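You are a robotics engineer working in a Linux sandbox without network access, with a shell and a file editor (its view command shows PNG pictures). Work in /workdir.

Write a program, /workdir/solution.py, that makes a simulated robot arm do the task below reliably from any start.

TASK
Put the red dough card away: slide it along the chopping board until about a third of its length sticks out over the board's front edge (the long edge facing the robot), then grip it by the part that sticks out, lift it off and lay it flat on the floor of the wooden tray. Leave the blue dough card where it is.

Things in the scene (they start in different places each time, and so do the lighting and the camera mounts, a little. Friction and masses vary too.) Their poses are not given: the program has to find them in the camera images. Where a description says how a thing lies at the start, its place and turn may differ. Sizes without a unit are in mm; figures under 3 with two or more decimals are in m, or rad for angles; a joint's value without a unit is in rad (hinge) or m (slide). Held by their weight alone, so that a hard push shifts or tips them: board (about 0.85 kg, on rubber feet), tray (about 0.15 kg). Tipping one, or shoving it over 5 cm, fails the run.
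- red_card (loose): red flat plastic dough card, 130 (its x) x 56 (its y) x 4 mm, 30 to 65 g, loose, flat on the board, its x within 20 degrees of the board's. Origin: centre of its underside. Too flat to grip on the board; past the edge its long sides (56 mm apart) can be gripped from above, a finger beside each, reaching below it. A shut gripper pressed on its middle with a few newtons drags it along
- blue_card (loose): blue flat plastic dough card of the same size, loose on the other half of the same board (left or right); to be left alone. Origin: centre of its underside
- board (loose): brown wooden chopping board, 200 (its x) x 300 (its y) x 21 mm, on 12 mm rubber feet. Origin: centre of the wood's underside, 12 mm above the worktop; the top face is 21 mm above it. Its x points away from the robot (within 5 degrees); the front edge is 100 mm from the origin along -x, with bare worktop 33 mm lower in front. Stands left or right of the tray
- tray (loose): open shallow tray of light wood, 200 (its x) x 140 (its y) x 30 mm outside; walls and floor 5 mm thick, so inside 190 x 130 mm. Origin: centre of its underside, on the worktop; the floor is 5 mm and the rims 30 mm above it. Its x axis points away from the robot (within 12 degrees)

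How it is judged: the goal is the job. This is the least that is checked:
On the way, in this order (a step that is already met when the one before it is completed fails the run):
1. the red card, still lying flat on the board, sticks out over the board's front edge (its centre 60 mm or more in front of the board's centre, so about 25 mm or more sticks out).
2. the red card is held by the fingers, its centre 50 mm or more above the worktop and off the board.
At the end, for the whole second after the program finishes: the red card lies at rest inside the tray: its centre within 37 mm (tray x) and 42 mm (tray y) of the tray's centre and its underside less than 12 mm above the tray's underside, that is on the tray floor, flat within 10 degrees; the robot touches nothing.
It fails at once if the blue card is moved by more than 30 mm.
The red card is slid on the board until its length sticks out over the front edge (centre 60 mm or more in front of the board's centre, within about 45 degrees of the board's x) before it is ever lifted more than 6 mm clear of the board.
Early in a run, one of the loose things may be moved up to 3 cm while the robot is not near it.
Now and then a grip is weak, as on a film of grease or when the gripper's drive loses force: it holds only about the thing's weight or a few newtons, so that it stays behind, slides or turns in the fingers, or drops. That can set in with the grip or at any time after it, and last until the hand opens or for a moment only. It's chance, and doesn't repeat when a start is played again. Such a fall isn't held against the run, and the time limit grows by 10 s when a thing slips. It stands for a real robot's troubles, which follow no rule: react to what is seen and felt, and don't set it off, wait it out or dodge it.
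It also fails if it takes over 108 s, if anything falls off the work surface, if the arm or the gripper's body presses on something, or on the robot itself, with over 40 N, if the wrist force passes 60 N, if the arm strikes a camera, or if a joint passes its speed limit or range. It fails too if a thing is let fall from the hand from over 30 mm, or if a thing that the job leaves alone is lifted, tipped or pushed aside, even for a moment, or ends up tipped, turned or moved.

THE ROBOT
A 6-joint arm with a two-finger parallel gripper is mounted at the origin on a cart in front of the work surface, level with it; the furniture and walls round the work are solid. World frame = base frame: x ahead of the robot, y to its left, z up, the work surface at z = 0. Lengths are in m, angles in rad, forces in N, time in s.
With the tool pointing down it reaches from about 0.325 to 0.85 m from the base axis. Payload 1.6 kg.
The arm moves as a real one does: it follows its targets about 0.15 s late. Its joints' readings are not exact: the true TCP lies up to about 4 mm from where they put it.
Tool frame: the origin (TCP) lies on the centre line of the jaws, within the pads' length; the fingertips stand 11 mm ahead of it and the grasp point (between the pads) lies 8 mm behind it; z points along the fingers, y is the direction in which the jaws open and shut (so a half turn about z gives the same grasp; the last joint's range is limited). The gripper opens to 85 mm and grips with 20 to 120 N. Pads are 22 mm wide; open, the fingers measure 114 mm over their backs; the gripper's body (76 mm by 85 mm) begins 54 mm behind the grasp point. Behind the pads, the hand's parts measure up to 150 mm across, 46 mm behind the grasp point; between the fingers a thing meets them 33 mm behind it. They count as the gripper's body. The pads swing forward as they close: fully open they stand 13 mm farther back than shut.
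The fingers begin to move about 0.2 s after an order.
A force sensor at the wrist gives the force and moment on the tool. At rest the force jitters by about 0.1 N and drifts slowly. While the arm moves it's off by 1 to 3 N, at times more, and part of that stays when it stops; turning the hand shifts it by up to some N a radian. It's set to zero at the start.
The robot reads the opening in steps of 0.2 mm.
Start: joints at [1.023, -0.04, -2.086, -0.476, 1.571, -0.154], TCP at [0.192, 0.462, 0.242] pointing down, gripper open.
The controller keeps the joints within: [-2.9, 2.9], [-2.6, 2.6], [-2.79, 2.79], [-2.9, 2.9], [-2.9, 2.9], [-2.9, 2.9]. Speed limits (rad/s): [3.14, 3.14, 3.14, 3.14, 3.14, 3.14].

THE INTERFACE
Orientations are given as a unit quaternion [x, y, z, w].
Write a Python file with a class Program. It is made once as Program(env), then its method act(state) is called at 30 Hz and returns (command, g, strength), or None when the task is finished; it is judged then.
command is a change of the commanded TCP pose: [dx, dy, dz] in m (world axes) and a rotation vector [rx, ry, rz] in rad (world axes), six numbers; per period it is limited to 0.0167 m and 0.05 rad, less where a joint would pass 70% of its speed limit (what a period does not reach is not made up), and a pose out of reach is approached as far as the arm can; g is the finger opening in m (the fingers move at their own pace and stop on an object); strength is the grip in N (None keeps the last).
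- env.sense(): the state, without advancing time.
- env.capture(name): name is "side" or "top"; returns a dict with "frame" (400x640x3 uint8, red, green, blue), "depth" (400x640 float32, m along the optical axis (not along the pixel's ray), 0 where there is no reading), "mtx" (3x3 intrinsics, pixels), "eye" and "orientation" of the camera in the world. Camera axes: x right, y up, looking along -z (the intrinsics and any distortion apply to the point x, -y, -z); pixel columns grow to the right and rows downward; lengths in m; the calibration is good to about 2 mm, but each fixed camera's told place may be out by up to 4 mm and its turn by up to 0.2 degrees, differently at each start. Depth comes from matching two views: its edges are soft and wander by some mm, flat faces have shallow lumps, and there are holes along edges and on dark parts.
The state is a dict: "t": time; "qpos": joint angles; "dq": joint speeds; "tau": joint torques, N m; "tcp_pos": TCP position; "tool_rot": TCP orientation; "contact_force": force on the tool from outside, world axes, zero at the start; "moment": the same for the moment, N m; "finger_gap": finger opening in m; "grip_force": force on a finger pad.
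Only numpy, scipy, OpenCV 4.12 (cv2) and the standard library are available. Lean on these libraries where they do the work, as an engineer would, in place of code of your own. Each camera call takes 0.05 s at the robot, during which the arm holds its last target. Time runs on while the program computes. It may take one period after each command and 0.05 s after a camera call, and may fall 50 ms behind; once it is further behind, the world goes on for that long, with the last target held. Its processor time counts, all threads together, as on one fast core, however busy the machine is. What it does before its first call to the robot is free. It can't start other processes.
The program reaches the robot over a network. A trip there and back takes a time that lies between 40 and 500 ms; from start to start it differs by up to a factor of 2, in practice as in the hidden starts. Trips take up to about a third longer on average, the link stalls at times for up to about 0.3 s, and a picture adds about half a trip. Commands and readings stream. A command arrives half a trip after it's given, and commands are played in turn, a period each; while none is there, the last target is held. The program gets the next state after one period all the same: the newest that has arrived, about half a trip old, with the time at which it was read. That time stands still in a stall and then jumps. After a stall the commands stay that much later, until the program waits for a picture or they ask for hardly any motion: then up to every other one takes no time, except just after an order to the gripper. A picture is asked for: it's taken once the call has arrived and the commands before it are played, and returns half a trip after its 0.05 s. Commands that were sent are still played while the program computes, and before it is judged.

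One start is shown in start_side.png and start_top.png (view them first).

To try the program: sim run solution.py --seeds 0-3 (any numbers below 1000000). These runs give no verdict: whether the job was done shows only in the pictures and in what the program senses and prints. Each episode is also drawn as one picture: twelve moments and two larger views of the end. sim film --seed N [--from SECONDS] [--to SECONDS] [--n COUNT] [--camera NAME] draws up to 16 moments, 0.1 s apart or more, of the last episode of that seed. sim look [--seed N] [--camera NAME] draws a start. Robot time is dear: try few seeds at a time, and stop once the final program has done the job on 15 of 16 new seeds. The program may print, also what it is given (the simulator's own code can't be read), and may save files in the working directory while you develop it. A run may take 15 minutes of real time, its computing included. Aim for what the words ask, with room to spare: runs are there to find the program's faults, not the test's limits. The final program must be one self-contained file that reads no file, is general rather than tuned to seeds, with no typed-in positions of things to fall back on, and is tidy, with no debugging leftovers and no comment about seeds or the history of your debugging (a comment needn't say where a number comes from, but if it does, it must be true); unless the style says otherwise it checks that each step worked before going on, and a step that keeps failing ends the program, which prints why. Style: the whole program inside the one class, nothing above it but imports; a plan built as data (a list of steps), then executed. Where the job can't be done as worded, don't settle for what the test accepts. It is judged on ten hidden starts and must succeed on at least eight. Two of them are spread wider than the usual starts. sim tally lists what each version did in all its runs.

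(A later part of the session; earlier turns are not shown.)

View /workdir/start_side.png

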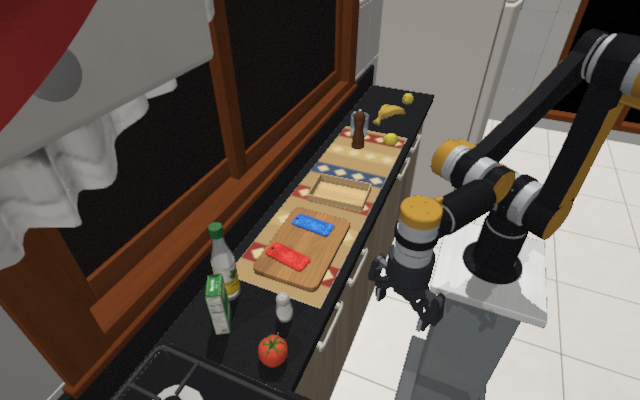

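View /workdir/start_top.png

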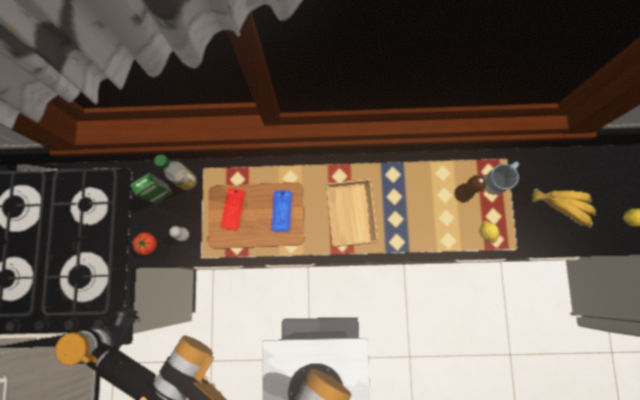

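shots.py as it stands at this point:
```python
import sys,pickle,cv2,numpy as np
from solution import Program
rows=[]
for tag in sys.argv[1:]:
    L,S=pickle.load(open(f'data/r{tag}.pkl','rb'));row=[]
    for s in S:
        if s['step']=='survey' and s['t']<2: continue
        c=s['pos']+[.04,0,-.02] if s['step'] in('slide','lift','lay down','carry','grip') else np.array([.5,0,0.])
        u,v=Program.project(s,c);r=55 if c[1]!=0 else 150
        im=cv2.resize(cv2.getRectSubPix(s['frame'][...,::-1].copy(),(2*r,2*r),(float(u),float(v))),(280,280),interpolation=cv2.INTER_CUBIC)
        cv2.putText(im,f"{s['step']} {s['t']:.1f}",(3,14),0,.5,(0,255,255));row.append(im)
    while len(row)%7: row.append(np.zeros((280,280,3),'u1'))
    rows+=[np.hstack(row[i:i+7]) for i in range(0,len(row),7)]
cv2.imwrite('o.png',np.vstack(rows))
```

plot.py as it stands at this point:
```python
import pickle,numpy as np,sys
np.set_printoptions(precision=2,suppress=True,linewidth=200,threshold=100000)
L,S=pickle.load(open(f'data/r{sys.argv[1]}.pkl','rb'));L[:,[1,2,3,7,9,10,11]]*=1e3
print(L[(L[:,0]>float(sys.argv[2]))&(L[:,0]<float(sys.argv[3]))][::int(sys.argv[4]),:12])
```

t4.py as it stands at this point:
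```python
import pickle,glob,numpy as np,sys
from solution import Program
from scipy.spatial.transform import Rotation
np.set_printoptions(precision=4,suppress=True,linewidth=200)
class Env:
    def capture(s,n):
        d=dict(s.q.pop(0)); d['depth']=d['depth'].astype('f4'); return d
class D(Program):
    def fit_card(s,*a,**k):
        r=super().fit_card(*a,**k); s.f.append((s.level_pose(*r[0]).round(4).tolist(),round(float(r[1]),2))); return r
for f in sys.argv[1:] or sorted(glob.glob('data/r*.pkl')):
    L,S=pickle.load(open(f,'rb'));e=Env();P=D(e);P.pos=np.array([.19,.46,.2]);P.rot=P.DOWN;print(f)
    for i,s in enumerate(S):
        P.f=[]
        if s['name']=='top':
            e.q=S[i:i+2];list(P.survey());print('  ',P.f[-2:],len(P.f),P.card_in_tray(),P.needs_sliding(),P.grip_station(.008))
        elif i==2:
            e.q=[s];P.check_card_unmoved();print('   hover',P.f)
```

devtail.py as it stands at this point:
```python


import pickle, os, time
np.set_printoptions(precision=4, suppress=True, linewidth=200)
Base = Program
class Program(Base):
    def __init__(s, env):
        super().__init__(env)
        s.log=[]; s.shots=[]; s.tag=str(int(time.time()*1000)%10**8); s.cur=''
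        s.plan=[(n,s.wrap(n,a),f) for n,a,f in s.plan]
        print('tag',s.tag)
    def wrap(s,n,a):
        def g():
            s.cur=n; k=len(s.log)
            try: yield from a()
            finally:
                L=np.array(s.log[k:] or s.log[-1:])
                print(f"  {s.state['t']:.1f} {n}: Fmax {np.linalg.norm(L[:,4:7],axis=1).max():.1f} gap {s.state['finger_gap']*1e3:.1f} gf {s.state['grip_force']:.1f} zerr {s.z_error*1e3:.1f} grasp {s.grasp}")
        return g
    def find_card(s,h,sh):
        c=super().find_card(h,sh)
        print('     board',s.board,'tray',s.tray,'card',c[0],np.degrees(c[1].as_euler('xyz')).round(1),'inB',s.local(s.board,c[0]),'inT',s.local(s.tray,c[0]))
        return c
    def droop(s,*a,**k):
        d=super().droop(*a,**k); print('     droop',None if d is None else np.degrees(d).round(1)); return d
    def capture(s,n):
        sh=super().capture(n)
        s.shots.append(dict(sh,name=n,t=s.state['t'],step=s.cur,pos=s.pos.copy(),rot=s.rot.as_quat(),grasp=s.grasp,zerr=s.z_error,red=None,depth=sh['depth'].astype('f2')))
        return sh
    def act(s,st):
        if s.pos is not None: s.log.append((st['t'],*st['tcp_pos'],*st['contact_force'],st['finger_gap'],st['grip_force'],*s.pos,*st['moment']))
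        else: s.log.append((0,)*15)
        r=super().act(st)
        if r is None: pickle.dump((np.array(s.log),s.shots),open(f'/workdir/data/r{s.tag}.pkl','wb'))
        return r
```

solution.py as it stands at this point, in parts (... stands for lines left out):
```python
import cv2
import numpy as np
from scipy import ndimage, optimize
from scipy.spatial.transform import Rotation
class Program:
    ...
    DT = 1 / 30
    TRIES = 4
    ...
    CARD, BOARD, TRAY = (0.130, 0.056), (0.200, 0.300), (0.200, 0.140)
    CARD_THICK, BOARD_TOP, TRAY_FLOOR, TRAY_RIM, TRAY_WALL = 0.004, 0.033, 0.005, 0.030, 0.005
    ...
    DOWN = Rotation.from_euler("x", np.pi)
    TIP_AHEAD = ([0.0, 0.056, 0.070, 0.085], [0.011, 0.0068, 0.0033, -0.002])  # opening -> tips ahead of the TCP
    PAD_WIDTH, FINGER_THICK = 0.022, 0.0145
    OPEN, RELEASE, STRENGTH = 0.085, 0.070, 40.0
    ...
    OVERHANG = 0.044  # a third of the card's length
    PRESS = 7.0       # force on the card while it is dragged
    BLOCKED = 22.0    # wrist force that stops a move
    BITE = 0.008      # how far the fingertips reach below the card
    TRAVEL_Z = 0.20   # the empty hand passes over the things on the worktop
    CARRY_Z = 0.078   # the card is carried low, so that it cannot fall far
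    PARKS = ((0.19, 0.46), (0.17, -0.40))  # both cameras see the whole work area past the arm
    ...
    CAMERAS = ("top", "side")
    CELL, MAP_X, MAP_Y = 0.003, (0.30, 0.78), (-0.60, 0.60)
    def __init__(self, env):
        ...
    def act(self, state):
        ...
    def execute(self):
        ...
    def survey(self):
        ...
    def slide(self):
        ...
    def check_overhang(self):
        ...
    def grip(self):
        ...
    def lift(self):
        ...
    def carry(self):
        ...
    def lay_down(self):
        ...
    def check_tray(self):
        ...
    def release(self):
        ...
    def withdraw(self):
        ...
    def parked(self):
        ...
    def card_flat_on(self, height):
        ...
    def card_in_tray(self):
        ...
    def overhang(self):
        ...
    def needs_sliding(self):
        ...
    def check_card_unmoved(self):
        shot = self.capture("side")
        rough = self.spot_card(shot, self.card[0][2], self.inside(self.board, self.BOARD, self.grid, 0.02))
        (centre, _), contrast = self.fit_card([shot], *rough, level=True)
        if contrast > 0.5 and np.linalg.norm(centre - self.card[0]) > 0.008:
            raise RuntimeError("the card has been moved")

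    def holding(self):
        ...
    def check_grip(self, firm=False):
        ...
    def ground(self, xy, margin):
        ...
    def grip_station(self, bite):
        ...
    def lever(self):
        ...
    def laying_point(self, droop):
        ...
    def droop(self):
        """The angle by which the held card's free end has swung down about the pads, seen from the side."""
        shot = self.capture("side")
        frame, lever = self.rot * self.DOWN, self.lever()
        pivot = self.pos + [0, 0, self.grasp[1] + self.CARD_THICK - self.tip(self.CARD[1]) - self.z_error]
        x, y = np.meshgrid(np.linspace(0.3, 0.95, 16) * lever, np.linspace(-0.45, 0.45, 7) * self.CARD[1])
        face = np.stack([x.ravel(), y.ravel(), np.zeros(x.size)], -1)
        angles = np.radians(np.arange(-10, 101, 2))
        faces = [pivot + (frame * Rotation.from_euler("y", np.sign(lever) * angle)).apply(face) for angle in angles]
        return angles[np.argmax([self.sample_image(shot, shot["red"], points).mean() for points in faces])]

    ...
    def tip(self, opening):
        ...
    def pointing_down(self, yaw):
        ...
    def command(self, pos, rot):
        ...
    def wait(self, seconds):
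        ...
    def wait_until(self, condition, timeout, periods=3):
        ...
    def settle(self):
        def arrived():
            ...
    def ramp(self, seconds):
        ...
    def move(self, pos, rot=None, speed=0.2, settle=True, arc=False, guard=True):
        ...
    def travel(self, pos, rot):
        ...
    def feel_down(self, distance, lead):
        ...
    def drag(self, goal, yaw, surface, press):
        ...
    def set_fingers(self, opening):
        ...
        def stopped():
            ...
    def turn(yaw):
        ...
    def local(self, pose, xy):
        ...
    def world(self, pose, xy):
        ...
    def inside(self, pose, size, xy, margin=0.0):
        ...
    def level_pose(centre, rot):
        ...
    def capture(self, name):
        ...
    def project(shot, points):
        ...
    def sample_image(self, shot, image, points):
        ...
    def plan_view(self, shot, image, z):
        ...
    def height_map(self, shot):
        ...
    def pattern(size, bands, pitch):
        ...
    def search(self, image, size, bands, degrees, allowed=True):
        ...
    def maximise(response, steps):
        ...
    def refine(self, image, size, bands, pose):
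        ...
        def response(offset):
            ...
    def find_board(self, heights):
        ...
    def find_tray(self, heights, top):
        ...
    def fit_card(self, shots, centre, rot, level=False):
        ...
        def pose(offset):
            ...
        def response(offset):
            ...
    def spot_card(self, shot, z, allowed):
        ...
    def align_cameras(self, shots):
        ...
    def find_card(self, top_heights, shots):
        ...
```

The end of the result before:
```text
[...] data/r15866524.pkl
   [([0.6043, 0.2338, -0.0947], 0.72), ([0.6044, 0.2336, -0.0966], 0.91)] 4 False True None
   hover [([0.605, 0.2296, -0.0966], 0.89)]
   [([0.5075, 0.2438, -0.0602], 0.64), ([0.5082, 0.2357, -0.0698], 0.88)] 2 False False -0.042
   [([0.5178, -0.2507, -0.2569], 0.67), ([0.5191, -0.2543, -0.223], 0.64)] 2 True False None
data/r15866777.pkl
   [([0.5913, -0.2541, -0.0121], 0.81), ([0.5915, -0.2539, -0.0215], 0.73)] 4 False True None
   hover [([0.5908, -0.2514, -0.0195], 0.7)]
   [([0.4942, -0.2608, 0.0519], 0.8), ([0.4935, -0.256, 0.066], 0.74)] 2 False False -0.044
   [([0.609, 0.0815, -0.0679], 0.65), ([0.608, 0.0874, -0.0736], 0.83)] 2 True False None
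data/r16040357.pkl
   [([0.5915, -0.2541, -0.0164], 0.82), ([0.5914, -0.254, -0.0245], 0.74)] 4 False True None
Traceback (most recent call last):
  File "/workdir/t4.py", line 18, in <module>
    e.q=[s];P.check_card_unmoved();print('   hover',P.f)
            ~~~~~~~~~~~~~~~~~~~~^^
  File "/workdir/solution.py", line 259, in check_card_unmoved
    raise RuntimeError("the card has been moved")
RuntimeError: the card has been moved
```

```bash
cd /workdir; rm data/r1604*; sed -i "s/list(P.survey());print/list(P.survey());P.camera_shift={'top':0,'side':0};print/" t4.py; python3 t4.py
```

```text
data/r15866486.pkl
   [([0.5289, 0.0965, 0.0999], 0.79), ([0.5289, 0.0965, 0.1047], 0.87)] 4 False True None
   hover [([0.5288, 0.0964, 0.1066], 0.81)]
   [([0.4272, 0.1032, 0.0861], 0.72), ([0.4256, 0.1022, 0.0805], 0.87)] 2 False False -0.052000000000000005
   [([0.5574, -0.2063, 0.0663], 0.74), ([0.5574, -0.2046, 0.0799], 0.65)] 2 True False None
data/r15866493.pkl
   [([0.5763, -0.2388, -0.0258], 0.76), ([0.5765, -0.2388, -0.0225], 0.8)] 4 False True None
   hover [([0.5763, -0.2386, -0.0245], 0.64)]
   [([0.499, -0.2392, -0.0264], 0.74), ([0.4989, -0.2388, -0.0356], 0.8)] 2 False False -0.048
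   [([0.5838, 0.1596, -0.0434], 0.62), ([0.584, 0.1622, -0.0528], 0.89)] 2 True False None
data/r15866524.pkl
   [([0.6043, 0.2338, -0.0947], 0.72), ([0.6044, 0.2336, -0.0966], 0.91)] 4 False True None
   hover [([0.6043, 0.2337, -0.0973], 0.89)]
   [([0.508, 0.2398, -0.0601], 0.64), ([0.5078, 0.2398, -0.0657], 0.88)] 2 False False -0.042
   [([0.5184, -0.2547, -0.2617], 0.67), ([0.5185, -0.2503, -0.2214], 0.64)] 2 True False None
data/r15866777.pkl
   [([0.5913, -0.2541, -0.0121], 0.81), ([0.5915, -0.2539, -0.0215], 0.73)] 4 False True None
   hover [([0.5914, -0.254, -0.0191], 0.7)]
   [([0.4936, -0.2581, 0.0543], 0.8), ([0.4941, -0.2586, 0.0692], 0.74)] 2 False False -0.044
   [([0.6083, 0.0841, -0.0697], 0.65), ([0.6086, 0.0848, -0.0749], 0.83)] 2 True False None
data/r16249163.pkl
   [([0.5881, -0.1784, -0.1717], 0.69), ([0.5882, -0.1786, -0.1657], 0.7)] 4 False True None
   hover [([0.5883, -0.1786, -0.1728], 0.55)]
   [([0.4978, -0.1735, -0.0406], 0.67), ([0.4977, -0.1741, -0.0307], 0.63)] 2 False False -0.042
data/r16249164.pkl
   [([0.547, -0.2097, -0.2025], 0.66), ([0.547, -0.2101, -0.1998], 0.61)] 4 False True None
   hover [([0.5464, -0.2099, -0.2065], 0.51)]
   [([0.4449, -0.2142, 0.0569], 0.71), ([0.447, -0.2151, 0.0707], 0.6)] 2 False False -0.044
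data/r16249166.pkl
   [([0.5769, 0.0887, -0.1148], 0.61), ([0.5771, 0.0888, -0.1117], 0.72)] 4 False True None
   hover [([0.5771, 0.0889, -0.1113], 0.61)]
   [([0.487, 0.0875, -0.079], 0.51), ([0.4867, 0.087, -0.0692], 0.68)] 2 False False -0.05
data/r16249582.pkl
   [([0.5366, 0.1793, -0.2637], 0.56), ([0.5365, 0.1792, -0.2721], 0.93)] 4 False True None
   hover [([0.5364, 0.1793, -0.272], 0.89)]
   [([0.4322, 0.181, -0.0178], 0.52), ([0.4298, 0.1814, -0.0124], 0.93)] 2 False False -0.042
```

```bash
cd /workdir; sed -i 's/if contrast > 0.5 and/if contrast > 0.4 and/' solution.py
cat > inj.py <<'E'

Dev=Program
class Program(Dev):
    def __init__(s,env):
        super().__init__(env)
        for i,sc in enumerate(SCEN):
            try: os.mkdir(f'/workdir/data/lock{i}'); break
            except FileExistsError: pass
        s.sc=sc; s.t0=None; s.k=0; s.done=False; print('scenario',sc)
    def act(s,st):
        r=super().act(st)
        if r is None or s.done: return r
        dist,g,n=s.sc
        if s.t0 is None and s.cur=='carry' and abs(s.local(s.tray,s.pos)[1])<dist: s.t0=st['t']; print('inject at',s.t0,s.pos)
        if s.t0 is not None:
            s.k+=1
            if s.k>n or s.opening>0: s.done=True; return r
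            return r[0],g,r[2]
        return r
E
rm -rf data/lock*; (cat solution.py devtail.py; echo "SCEN=[(.17,.07,10),(.30,.0562,4),(.25,.0559,1000),(.10,.07,10)]"; cat inj.py) > dev.py; time sim run dev.py --seeds 10-13
```

```text
seed 10: ran (59.47 s, 1.78 s of it while the program computed)
  peaks (forces smoothed over 0.04 s; joint_speed as a share of its limit): {'wrist_N': 11.78, 'joint_speed': 0.28}
  printed:
    tag 16949976
    scenario (0.1, 0.07, 10)
         board [ 0.5564  0.1371 -0.0527] tray [ 0.509  -0.3111  0.1059] card [0.5787 0.216  0.037 ] [ 0.   0.  -1.2] inB [0.0181 0.0799] inT [0.125  0.5168]
      1.6 survey: Fmax 0.1 gap 85.4 gf 0.0 zerr 0.0 grasp None
      12.9 slide: Fmax 12.0 gap -0.0 gf 3.5 zerr 2.4 grasp None
         board [ 0.556   0.1372 -0.0582] tray [ 0.5148 -0.3331  0.1297] card [0.4806 0.2206 0.037 ] [ 0.   0.  -2.8] inB [-0.0801  0.0788] inT [0.0378 0.5534]
      17.1 check overhang: Fmax 8.3 gap 0.0 gf 0.0 zerr 2.4 grasp None
      24.7 grip: Fmax 4.2 gap 54.6 gf 41.1 zerr 2.4 grasp (np.float64(-0.042), 0.008)
         droop 0.0
      26.1 lift: Fmax 3.6 gap 54.6 gf 41.9 zerr 2.4 grasp (np.float64(-0.042), 0.008)
         droop 4.0
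    inject at 30.45 [ 0.4513 -0.2452  0.0804]
      31.7 carry: Fmax 2.0 gap 4.2 gf 0.0 zerr 2.4 grasp (np.float64(-0.042), 0.008)
    31.7 s: step 'carry' failed: the card is not in the fingers (opening 4 mm)
         board [ 0.5556  0.1376 -0.0426] tray [ 0.5135 -0.3252  0.0657] card [ 0.5029 -0.274   0.0315] [ 2.5  1.9 -0.7] inB [-0.0352 -0.4135] inT [-0.0072  0.0517]
      36.2 survey: Fmax 2.8 gap 0.0 gf 0.0 zerr 2.4 grasp None
      36.2 slide: Fmax 0.3 gap 0.0 gf 0.0 zerr 2.4 grasp None
      36.2 check overhang: Fmax 0.3 gap 0.0 gf 0.0 zerr 2.4 grasp None
      43.8 grip: Fmax 2.9 gap 54.6 gf 42.0 zerr 2.4 grasp (np.float64(-0.008), 0.008)
         droop 0.0
      45.4 lift: Fmax 2.8 gap 54.6 gf 42.2 zerr 2.4 grasp (np.float64(-0.008), 0.008)
         droop 0.0
      47.6 carry: Fmax 1.5 gap 54.6 gf 42.2 zerr 2.4 grasp (np.float64(-0.008), 0.008)
         droop 2.0
      53.7 lay down: Fmax 7.0 gap 69.9 gf 0.0 zerr 2.4 grasp None
         board [ 0.5562  0.1378 -0.0455] tray [ 0.5136 -0.3275  0.1094] card [ 0.5123 -0.3137  0.009 ] [0.  0.  2.4] inB [-0.0232 -0.453 ] inT [0.0002 0.0138]
      57.9 check tray: Fmax 2.8 gap 69.9 gf 0.0 zerr 2.4 grasp None
    57.9 s: the red card lies flat in the tray.
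seed 11: ran (40.38 s, 1.74 s of it while the program computed)
  peaks (forces smoothed over 0.04 s; joint_speed as a share of its limit): {'wrist_N': 17.86, 'joint_speed': 0.36}
  printed:
    tag 16949943
    scenario (0.25, 0.0559, 1000)
         board [ 0.5308  0.0217 -0.0627] tray [ 0.5649 -0.2758 -0.1149] card [0.5392 0.0869 0.037 ] [0.  0.  0.3] inB [0.0043 0.0656] inT [-0.0671  0.3574]
      1.8 survey: Fmax 0.2 gap 85.4 gf 0.0 zerr 0.0 grasp None
      12.1 slide: Fmax 18.5 gap 0.0 gf 3.1 zerr 2.1 grasp None
         board [ 0.5317  0.0219 -0.0588] tray [ 0.5555 -0.2491 -0.1455] card [0.4537 0.092  0.037 ] [ 0.   0.  -3.7] inB [-0.0819  0.0655] inT [-0.1502  0.3227]
      16.3 check overhang: Fmax 9.6 gap 0.0 gf 0.0 zerr 2.1 grasp None
      23.5 grip: Fmax 4.5 gap 54.6 gf 41.4 zerr 2.1 grasp (np.float64(-0.04), 0.008)
         droop 0.0
      25.0 lift: Fmax 3.7 gap 54.6 gf 42.1 zerr 2.1 grasp (np.float64(-0.04), 0.008)
    inject at 25.8167 [0.4138 0.0196 0.0801]
         droop 2.0
      29.2 carry: Fmax 2.0 gap 56.0 gf 5.1 zerr 2.1 grasp (np.float64(-0.04), 0.008)
         droop 2.0
      34.9 lay down: Fmax 8.0 gap 69.9 gf 0.0 zerr 2.1 grasp None
         board [ 0.5314  0.0224 -0.0628] tray [ 0.5558 -0.2494 -0.1415] card [ 0.5569 -0.249   0.009 ] [ 0.   0.  -7.5] inB [ 0.0426 -0.2693] inT [0.001  0.0006]
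      38.9 check tray: Fmax 2.7 gap 69.9 gf 0.0 zerr 2.1 grasp None
    38.9 s: the red card lies flat in the tray.
seed 12: ran (48.33 s, 1.67 s of it while the program computed)
  peaks (forces smoothed over 0.04 s; joint_speed as a share of its limit): {'wrist_N': 11.92, 'joint_speed': 0.3}
  printed:
    tag 16949883
    scenario (0.3, 0.0562, 4)
         board [ 0.5182 -0.3156 -0.0608] tray [ 0.5055  0.2171 -0.1605] card [ 0.5357 -0.4036  0.037 ] [  0.    0.  -14.6] inB [ 0.0228 -0.0867] inT [ 0.1289 -0.6079]
      2.0 survey: Fmax 0.2 gap 85.4 gf 0.0 zerr 0.0 grasp None
      16.1 slide: Fmax 11.6 gap 0.0 gf 4.3 zerr 2.6 grasp None
         board [ 0.5187 -0.3145 -0.0535] tray [ 0.4938  0.2263 -0.1658] card [ 0.4336 -0.3961  0.037 ] [ 0.   0.  -3.3] inB [-0.0806 -0.0861] inT [ 0.0434 -0.6238]
      20.2 check overhang: Fmax 10.3 gap 0.0 gf 0.0 zerr 2.6 grasp None
      27.8 grip: Fmax 3.9 gap 54.6 gf 41.1 zerr 2.6 grasp (np.float64(-0.042), 0.008)
         droop 0.0
      29.3 lift: Fmax 3.7 gap 54.6 gf 41.8 zerr 2.6 grasp (np.float64(-0.042), 0.008)
    inject at 31.5917 [ 0.4096 -0.0596  0.0806]
         droop 8.0
      35.7 carry: Fmax 1.7 gap 54.6 gf 42.0 zerr 2.6 grasp (np.float64(-0.042), 0.008)
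         droop 6.0
      42.5 lay down: Fmax 12.3 gap 69.9 gf 0.0 zerr 2.6 grasp None
         board [ 0.5183 -0.3156 -0.0601] tray [ 0.4948  0.225  -0.1529] card [0.4972 0.2266 0.009 ] [  0.    0.  -10.5] inB [-0.0537  0.54  ] inT [0.0021 0.002 ]
      46.7 check tray: Fmax 4.9 gap 69.9 gf 0.0 zerr 2.6 grasp None
    46.7 s: the red card lies flat in the tray.
seed 13: ran (69.88 s, 2.15 s of it while the program computed)
  peaks (forces smoothed over 0.04 s; joint_speed as a share of its limit): {'wrist_N': 25.05, 'joint_speed': 0.36}
  printed:
    tag 16949883
    scenario (0.17, 0.07, 10)
         board [ 0.4906 -0.2589 -0.0207] tray [ 0.5027  0.2513 -0.2111] card [ 0.5116 -0.3433  0.037 ] [  0.    0.  -14.6] inB [ 0.0227 -0.084 ] inT [ 0.1333 -0.5795]
      2.2 survey: Fmax 0.1 gap 85.4 gf 0.0 zerr 0.0 grasp None
      15.7 slide: Fmax 16.4 gap -0.0 gf 4.3 zerr 2.4 grasp None
         board [ 0.4904 -0.2601 -0.0371] tray [ 0.496   0.225  -0.2037] card [ 0.409  -0.3402  0.037 ] [ 0.   0.  -1.1] inB [-0.0783 -0.083 ] inT [ 0.0292 -0.5711]
      19.7 check overhang: Fmax 11.0 gap 0.0 gf 0.0 zerr 2.4 grasp None
      27.7 grip: Fmax 3.5 gap 54.6 gf 41.9 zerr 2.4 grasp (np.float64(-0.044), 0.008)
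         droop 0.0
      29.1 lift: Fmax 3.5 gap 54.6 gf 42.1 zerr 2.4 grasp (np.float64(-0.044), 0.008)
    inject at 31.9 [0.3805 0.0782 0.0804]
      32.9 carry: Fmax 1.8 gap 47.0 gf 0.0 zerr 2.4 grasp (np.float64(-0.044), 0.008)
    32.9 s: step 'carry' failed: the card is not in the fingers (opening 47 mm)
         board [ 0.491  -0.2597 -0.0281] tray [ 0.496   0.2244 -0.1998] card [0.4279 0.0955 0.004 ] [ 0.  0. -5.] inB [-0.0731  0.3533] inT [-0.0411 -0.1399]
      37.6 survey: Fmax 2.4 gap 0.0 gf 0.0 zerr 2.4 grasp None
      37.6 slide: Fmax 0.9 gap 0.0 gf 0.0 zerr 2.4 grasp None
      37.6 check overhang: Fmax 0.9 gap 0.0 gf 0.0 zerr 2.4 grasp None
      50.0 grip: Fmax 25.0 gap 54.2 gf 41.6 zerr 2.4 grasp (np.float64(0.0), 0.0)
         droop 0.0
      51.7 lift: Fmax 6.1 gap 54.2 gf 42.1 zerr 2.4 grasp (np.float64(0.0), 0.0)
         droop 0.0
      54.3 carry: Fmax 2.1 gap 54.2 gf 42.1 zerr 2.4 grasp (np.float64(0.0), 0.0)
         droop 100.0
      63.8 lay down: Fmax 9.2 gap 69.9 gf 0.0 zerr 2.4 grasp None
         board [ 0.4909 -0.2605 -0.0197] tray [ 0.4977  0.2249 -0.2098] card [0.4967 0.2233 0.009 ] [  0.    0.  -11.7] inB [-0.0037  0.4838] inT [-0.0006 -0.0018]
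      68.3 check tray: Fmax 2.6 gap 69.9 gf 0.0 zerr 2.4 grasp None
    68.3 s: the red card lies flat in the tray.
seed 10 drawn, picture: /workdir/pics/film_21_10.png
seed 11 drawn, picture: /workdir/pics/film_21_11.png
seed 12 drawn, picture: /workdir/pics/film_21_12.png
seed 13 drawn, picture: /workdir/pics/film_21_13.png
4 run

real	3m17.039s
user	0m0.042s
sys	0m0.009s
```

```bash
cd /workdir; ls data/r169*; python3 shots.py 16949976 16949883; python3 - <<'E'
import pickle
L,S=pickle.load(open('data/r16949883.pkl','rb'));print(L[-1,0])
E
python3 plot.py 16949883 42 50.2 5
```

View /workdir/o.png

```text
data/r16949883.pkl
data/r16949943.pkl
data/r16949976.pkl
68.275
[[ 42.02 428.17  95.95   8.27   0.74   0.67  -0.03  85.     0.   427.89  95.49   6.77]
 [ 42.18 428.16  95.95   7.85   0.84   0.8    0.01  85.     0.   427.89  95.49   6.37]
 [ 42.36 428.19  95.9    7.58   0.76   0.78   0.08  85.     0.   427.89  95.49   6.07]
 [ 42.51 428.19  95.89   7.2    0.69   0.59  -0.04  85.     0.   427.89  95.49   5.69]
 [ 42.68 428.19  95.89   6.8    0.68   0.36   0.28  85.     0.   427.89  95.49   5.24]
 [ 42.83 428.19  95.9    6.54   0.66   0.65   0.06  85.     0.   427.89  95.49   4.94]
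 [ 43.02 428.19  95.9    6.1    0.66   0.37   0.08  85.     0.   427.89  95.49   4.57]
 [ 43.18 428.18  95.9    5.72   0.82   0.56  -0.07  85.     0.   427.89  95.49   4.18]
 [ 43.34 428.2   95.9    5.44   0.63   0.58  -0.05  85.     0.   427.89  95.49   3.89]
 [ 43.52 428.18  95.92   5.03   0.99   0.55  -0.22  85.     0.   427.89  95.49   3.48]
 [ 43.67 428.19  95.92   4.67   0.64   0.53   0.02  85.     0.   427.89  95.49   3.11]
 [ 43.82 428.18  95.92   4.41   0.66   0.58  -0.07  85.     0.   427.89  95.49   2.83]
 [ 44.01 428.19  95.92   3.97   0.59   0.49  -0.18  85.     0.   427.89  95.49   2.39]
 [ 44.17 428.19  95.92   3.62   0.72   0.35  -0.02  85.     0.   427.89  95.49   2.06]
 [ 44.33 428.19  95.92   3.28   0.55   0.47  -0.17  85.     0.   427.89  95.49   1.74]
 [ 44.48 428.19  95.92   2.95   0.67   0.4   -0.11  85.     0.   427.89  95.49   1.34]
 [ 44.67 428.19  95.92   2.54   0.59   0.33  -0.04  85.     0.   427.89  95.49   0.99]
 [ 44.84 428.2   95.92   2.2    0.4    0.65  -0.09  85.     0.   427.89  95.49   0.63]
 [ 45.02 428.18  95.92   1.78   0.62   0.31  -0.04  85.     0.   427.89  95.49   0.31]
 [ 45.17 428.19  95.92   1.47   0.69   0.42   0.11  85.     0.   427.89  95.49  -0.07]
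 [ 45.36 428.18  95.92   1.06   0.81   0.4    0.08  85.     0.   427.89  95.49  -0.48]
 [ 45.52 428.19  95.92   0.71   0.71   0.46   0.04  85.     0.   427.89  95.49  -0.73]
 [ 45.69 428.2   95.93   0.34   0.54   0.29   0.65  85.     0.39 427.89  95.49  -1.19]
 [ 45.85 428.27  95.99   0.23  -4.77  -1.59   7.72  85.     3.87 427.89  95.49   1.84]
 [ 46.02 428.36  96.06   0.14 -10.85  -3.36  15.21  85.     7.59 427.89  95.49   4.98]
 [ 46.18 428.41  96.1    0.08 -14.55  -4.49  19.77  85.     9.83 427.89  95.49   4.98]
 [ 46.35 428.57  96.18   2.78   0.78   0.32   0.27  85.     0.   427.89  95.49   4.98]
 [ 46.52 428.87  96.17   5.13   0.8    0.47   0.28  85.     0.   427.89  95.49   4.98]
 [ 46.68 428.46  96.07   5.4    0.84   0.49   0.18  85.     0.   427.89  95.49   4.98]
 [ 46.83 428.3   96.01   5.46   0.88   0.24   0.28  85.     0.   427.89  95.49   4.98]
 [ 47.02 428.23  95.99   5.49   0.91   0.4    0.22  85.     0.   427.89  95.49   4.98]
 [ 47.17 428.2   95.97   5.49   0.81   0.38   0.08  85.     0.   427.89  95.49   4.98]
 [ 47.35 428.19  95.97   5.49   0.82   0.43  -0.08  70.86   0.   427.89  95.49   4.98]
 [ 47.52 428.22  96.24   5.55   0.55   0.15   0.86  69.91   0.45 427.89  95.49   4.98]
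 [ 47.68 428.22  96.23   5.56   0.78   0.39   1.42  69.91   0.61 427.89  95.49   7.57]
 [ 47.85 428.22  96.23   5.58   1.05   0.43   0.84  69.91   0.44 427.89  95.49   8.48]
 [ 48.02 427.99  96.13   6.02   0.86   0.08   0.32  69.91   0.   427.89  95.49   8.48]
 [ 48.18 428.18  96.07   8.4    0.73   0.57   0.09  69.91   0.   427.89  95.49   8.48]
 [ 48.36 428.16  95.98   8.93   0.77   0.47  -0.13  69.91   0.   427.89  95.49   8.48]
 [ 48.52 428.15  95.94   8.95   0.77   0.48  -0.15  69.91   0.   427.89  95.49   8.48]
 [ 48.67 428.16  95.92   8.96   0.73   0.44  -0.06  69.91   0.   427.89  95.49   8.48]
 [ 48.84 428.15  95.91   8.96   0.72   0.52  -0.02  69.91   0.   427.89  95.49   8.48]
 [ 49.02 428.16  95.91   8.96   0.79   0.4   -0.1   56.73   0.1  427.89  95.49   8.48]
 [ 49.17 428.16  96.23   9.12   0.49   0.24   0.8   55.96   0.96 427.89  95.49   8.48]
 [ 49.36 428.19  96.18   9.11   0.82   0.47   0.05  55.96   0.5  427.89  95.49   8.48]
 [ 49.52 428.18  96.18   9.11   0.75   0.42  -0.09  55.96   0.5  427.89  95.49   8.48]
 [ 49.69 428.19  96.18   9.11   0.83   0.54  -0.02  55.96   0.5  427.89  95.49   8.48]
 [ 49.85 428.44  96.5    9.55   0.69   0.35   5.87  54.24  41.63 427.89  95.49   8.48]
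 [ 49.98 428.44  96.49   9.55   0.45   0.38   6.11  54.24  41.59 427.89  95.49   9.28]
 [ 50.19 428.43  96.49   9.55   0.36   0.54   6.06  54.24  41.59 427.89  95.49  17.29]]
```

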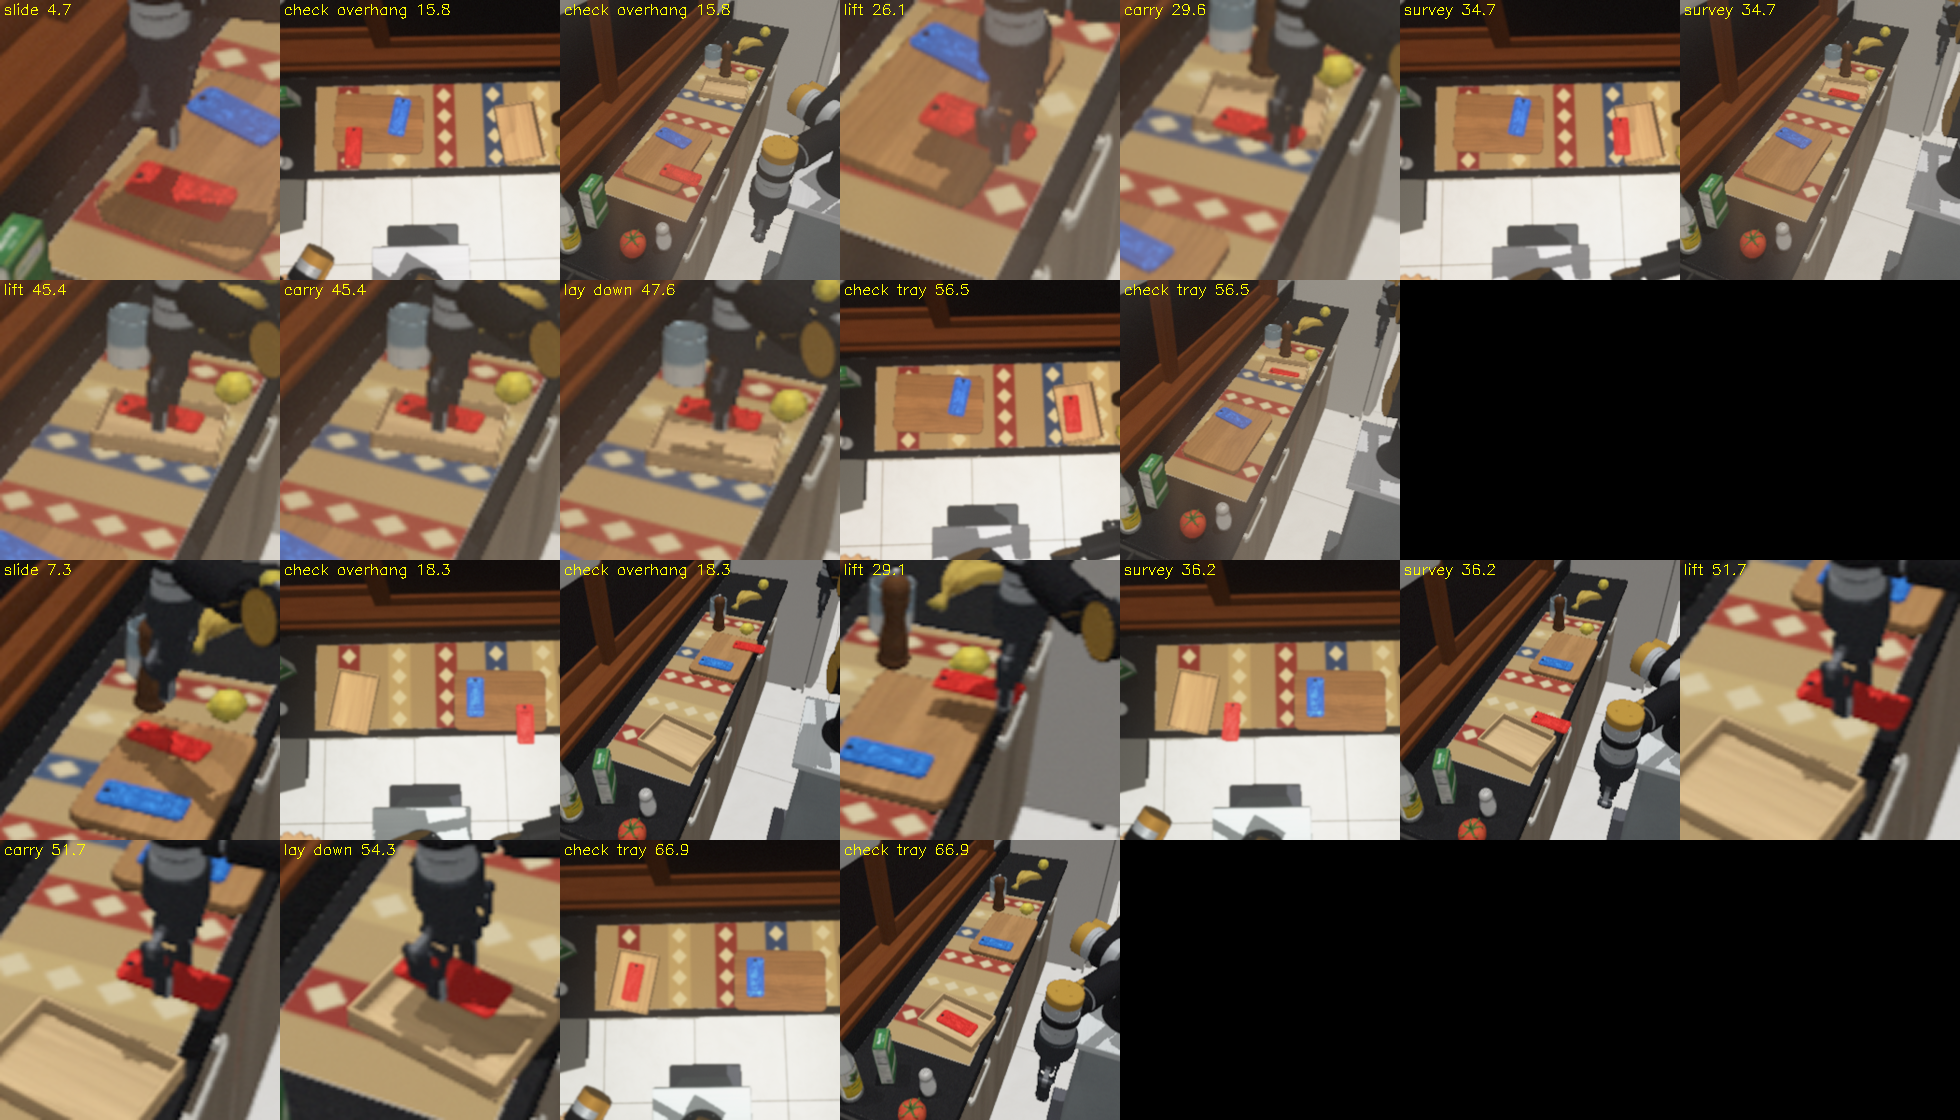

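```bash
cd /workdir; python3 - <<'E'
s=open('solution.py').read()
a="np.meshgrid(np.linspace(0.3, 0.95, 16) * lever, np.linspace(-0.45, 0.45, 7) * self.CARD[1])"
assert a in s
s=s.replace(a,"np.meshgrid(np.linspace(-0.47, 0.47, 24) * self.CARD[0] - station, np.linspace(-0.45, 0.45, 7) * self.CARD[1])")
s=s.replace("        frame, lever = self.rot * self.DOWN, self.lever()\n        pivot = self.pos + [0, 0, self.grasp[1] +","        (station, bite), frame, sense = self.grasp, self.rot * self.DOWN, np.sign(self.lever())\n        pivot = self.pos + [0, 0, bite +")
s=s.replace("np.sign(lever) * angle","sense * angle")
open('solution.py','w').write(s)
E
sed -i "s/s.tag=str(int(time.time()\*1000)%10\*\*8)/s.tag=os.urandom(3).hex()/" devtail.py
cat > t5.py <<'E'
import pickle,glob,numpy as np,sys
from solution import Program
from scipy.spatial.transform import Rotation
np.set_printoptions(precision=2,suppress=True,linewidth=200)
class Env:
    def capture(s,n): return s.q
class D(Program):
    def sample_image(s,*a):
        r=super().sample_image(*a); s.v.append(r.mean()); return r
for f in sys.argv[1:] or sorted(glob.glob('data/r*.pkl')):
    L,S=pickle.load(open(f,'rb'));e=Env();P=D(e);print(f);n=0
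    for s in S:
        if s['grasp'] is None or s['step'] not in('lift','carry','lay down'): continue
        n+=1
        if n>2 and '1624' in f and n<sum(x['step']=='lift' for x in S)-2: continue
        e.q=s;P.pos=s['pos'];P.rot=Rotation.from_quat(s['rot']);P.z_error=s['zerr'];P.v=[]
        P.grasp=s['grasp'] if isinstance(s['grasp'],tuple) else (s['grasp'],.008)
        d=P.droop();print('  ',s['step'][:4],s['pos'][1].round(2),round(np.degrees(d)),round(max(P.v),2),np.array(P.v[::5]))
E
python3 t5.py
```

```text
data/r15866486.pkl
   lift 0.1 2 0.82 [0.61 0.81 0.7  0.52 0.34 0.21 0.11 0.04 0.   0.   0.01 0.05]
   lay  -0.21 4 0.81 [0.45 0.76 0.69 0.42 0.22 0.12 0.04 0.   0.   0.   0.01 0.02]
data/r15866493.pkl
   lift -0.24 2 0.76 [0.51 0.74 0.6  0.37 0.19 0.1  0.05 0.03 0.03 0.02 0.04 0.05]
   lay  0.17 2 0.66 [0.48 0.65 0.55 0.4  0.25 0.18 0.15 0.17 0.2  0.18 0.15 0.13]
data/r15866524.pkl
   lift 0.24 2 0.68 [0.53 0.67 0.58 0.45 0.34 0.25 0.2  0.22 0.36 0.58 0.54 0.42]
   lay  -0.25 4 0.7 [0.41 0.63 0.64 0.47 0.29 0.16 0.14 0.16 0.22 0.23 0.21 0.19]
data/r15866777.pkl
   lift -0.26 2 0.79 [0.56 0.78 0.64 0.43 0.25 0.15 0.07 0.01 0.   0.   0.   0.01]
   lay  0.09 0 0.74 [0.58 0.74 0.62 0.48 0.34 0.26 0.18 0.14 0.16 0.21 0.21 0.2 ]
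data/r16249163.pkl
   lift -0.17 2 0.54 [0.38 0.54 0.43 0.26 0.13 0.07 0.03 0.03 0.03 0.03 0.04 0.05]
   lift -0.17 0 0.54 [0.38 0.54 0.42 0.25 0.13 0.07 0.03 0.03 0.03 0.03 0.04 0.04]
   lift -0.17 6 0.55 [0.31 0.48 0.49 0.32 0.16 0.08 0.04 0.03 0.03 0.03 0.04 0.05]
   lift -0.17 34 0.42 [0.   0.   0.09 0.28 0.41 0.41 0.31 0.24 0.17 0.12 0.12 0.1 ]
   lift -0.17 34 0.42 [0.   0.   0.09 0.28 0.41 0.41 0.32 0.24 0.17 0.11 0.12 0.1 ]
data/r16249164.pkl
   lift -0.22 2 0.62 [0.44 0.62 0.53 0.36 0.22 0.14 0.08 0.03 0.02 0.01 0.02 0.05]
   lift -0.22 0 0.62 [0.44 0.62 0.53 0.36 0.22 0.13 0.07 0.03 0.01 0.01 0.02 0.05]
   lift -0.22 10 0.65 [0.34 0.51 0.65 0.53 0.37 0.24 0.14 0.05 0.01 0.01 0.02 0.07]
   lift -0.22 10 0.65 [0.34 0.52 0.65 0.53 0.37 0.23 0.13 0.05 0.01 0.01 0.02 0.06]
data/r16249166.pkl
   lift 0.09 2 0.58 [0.42 0.57 0.47 0.33 0.2  0.1  0.05 0.03 0.03 0.04 0.05 0.05]
   lift 0.09 0 0.57 [0.42 0.57 0.46 0.33 0.19 0.1  0.05 0.03 0.03 0.04 0.05 0.05]
   lift 0.09 4 0.57 [0.37 0.53 0.5  0.36 0.23 0.11 0.06 0.03 0.03 0.04 0.05 0.05]
   lift 0.09 26 0.54 [0.12 0.22 0.38 0.52 0.53 0.47 0.39 0.31 0.22 0.18 0.13 0.09]
   lift 0.09 26 0.54 [0.12 0.23 0.38 0.52 0.54 0.47 0.4  0.31 0.22 0.18 0.13 0.09]
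data/r16249582.pkl
   lift 0.18 2 0.76 [0.6  0.76 0.65 0.53 0.4  0.27 0.17 0.12 0.12 0.12 0.2  0.22]
   lift 0.18 0 0.77 [0.61 0.77 0.66 0.53 0.4  0.27 0.17 0.13 0.13 0.13 0.2  0.21]
   lift 0.18 0 0.77 [0.61 0.77 0.65 0.53 0.4  0.27 0.18 0.13 0.13 0.13 0.21 0.22]
   lift 0.18 34 0.65 [0.18 0.26 0.38 0.54 0.64 0.64 0.61 0.57 0.54 0.53 0.51 0.45]
   lift 0.18 34 0.65 [0.19 0.27 0.38 0.54 0.64 0.64 0.62 0.57 0.54 0.53 0.51 0.45]
data/r16949883.pkl
   lift -0.34 0 0.81 [0.57 0.81 0.61 0.37 0.21 0.12 0.05 0.01 0.   0.   0.   0.01]
   lift 0.1 0 0.68 [0.59 0.68 0.61 0.53 0.44 0.37 0.29 0.23 0.2  0.17 0.19 0.2 ]
   carr 0.1 2 0.68 [0.59 0.68 0.61 0.53 0.44 0.37 0.29 0.23 0.2  0.17 0.19 0.2 ]
   lay  0.22 0 0.6 [0.51 0.6  0.55 0.5  0.46 0.43 0.41 0.41 0.45 0.4  0.37 0.36]
data/r16949943.pkl
   lift 0.09 0 0.53 [0.42 0.53 0.46 0.36 0.26 0.18 0.15 0.12 0.12 0.13 0.13 0.12]
   carr -0.1 2 0.52 [0.38 0.52 0.44 0.32 0.22 0.16 0.11 0.1  0.09 0.1  0.15 0.11]
   lay  -0.24 2 0.5 [0.34 0.49 0.42 0.3  0.2  0.15 0.14 0.14 0.13 0.13 0.12 0.1 ]
data/r16949976.pkl
   lift 0.22 0 0.32 [0.25 0.32 0.26 0.19 0.11 0.06 0.05 0.04 0.06 0.1  0.09 0.1 ]
   carr -0.19 4 0.46 [0.3  0.44 0.39 0.24 0.12 0.08 0.04 0.03 0.02 0.03 0.05 0.06]
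   lift -0.27 0 0.46 [0.41 0.46 0.38 0.26 0.18 0.11 0.07 0.05 0.03 0.03 0.04 0.06]
   carr -0.27 0 0.46 [0.41 0.46 0.37 0.26 0.18 0.11 0.07 0.05 0.04 0.03 0.04 0.06]
   lay  -0.33 0 0.48 [0.43 0.48 0.39 0.27 0.18 0.11 0.07 0.05 0.02 0.   0.01 0.03]
```

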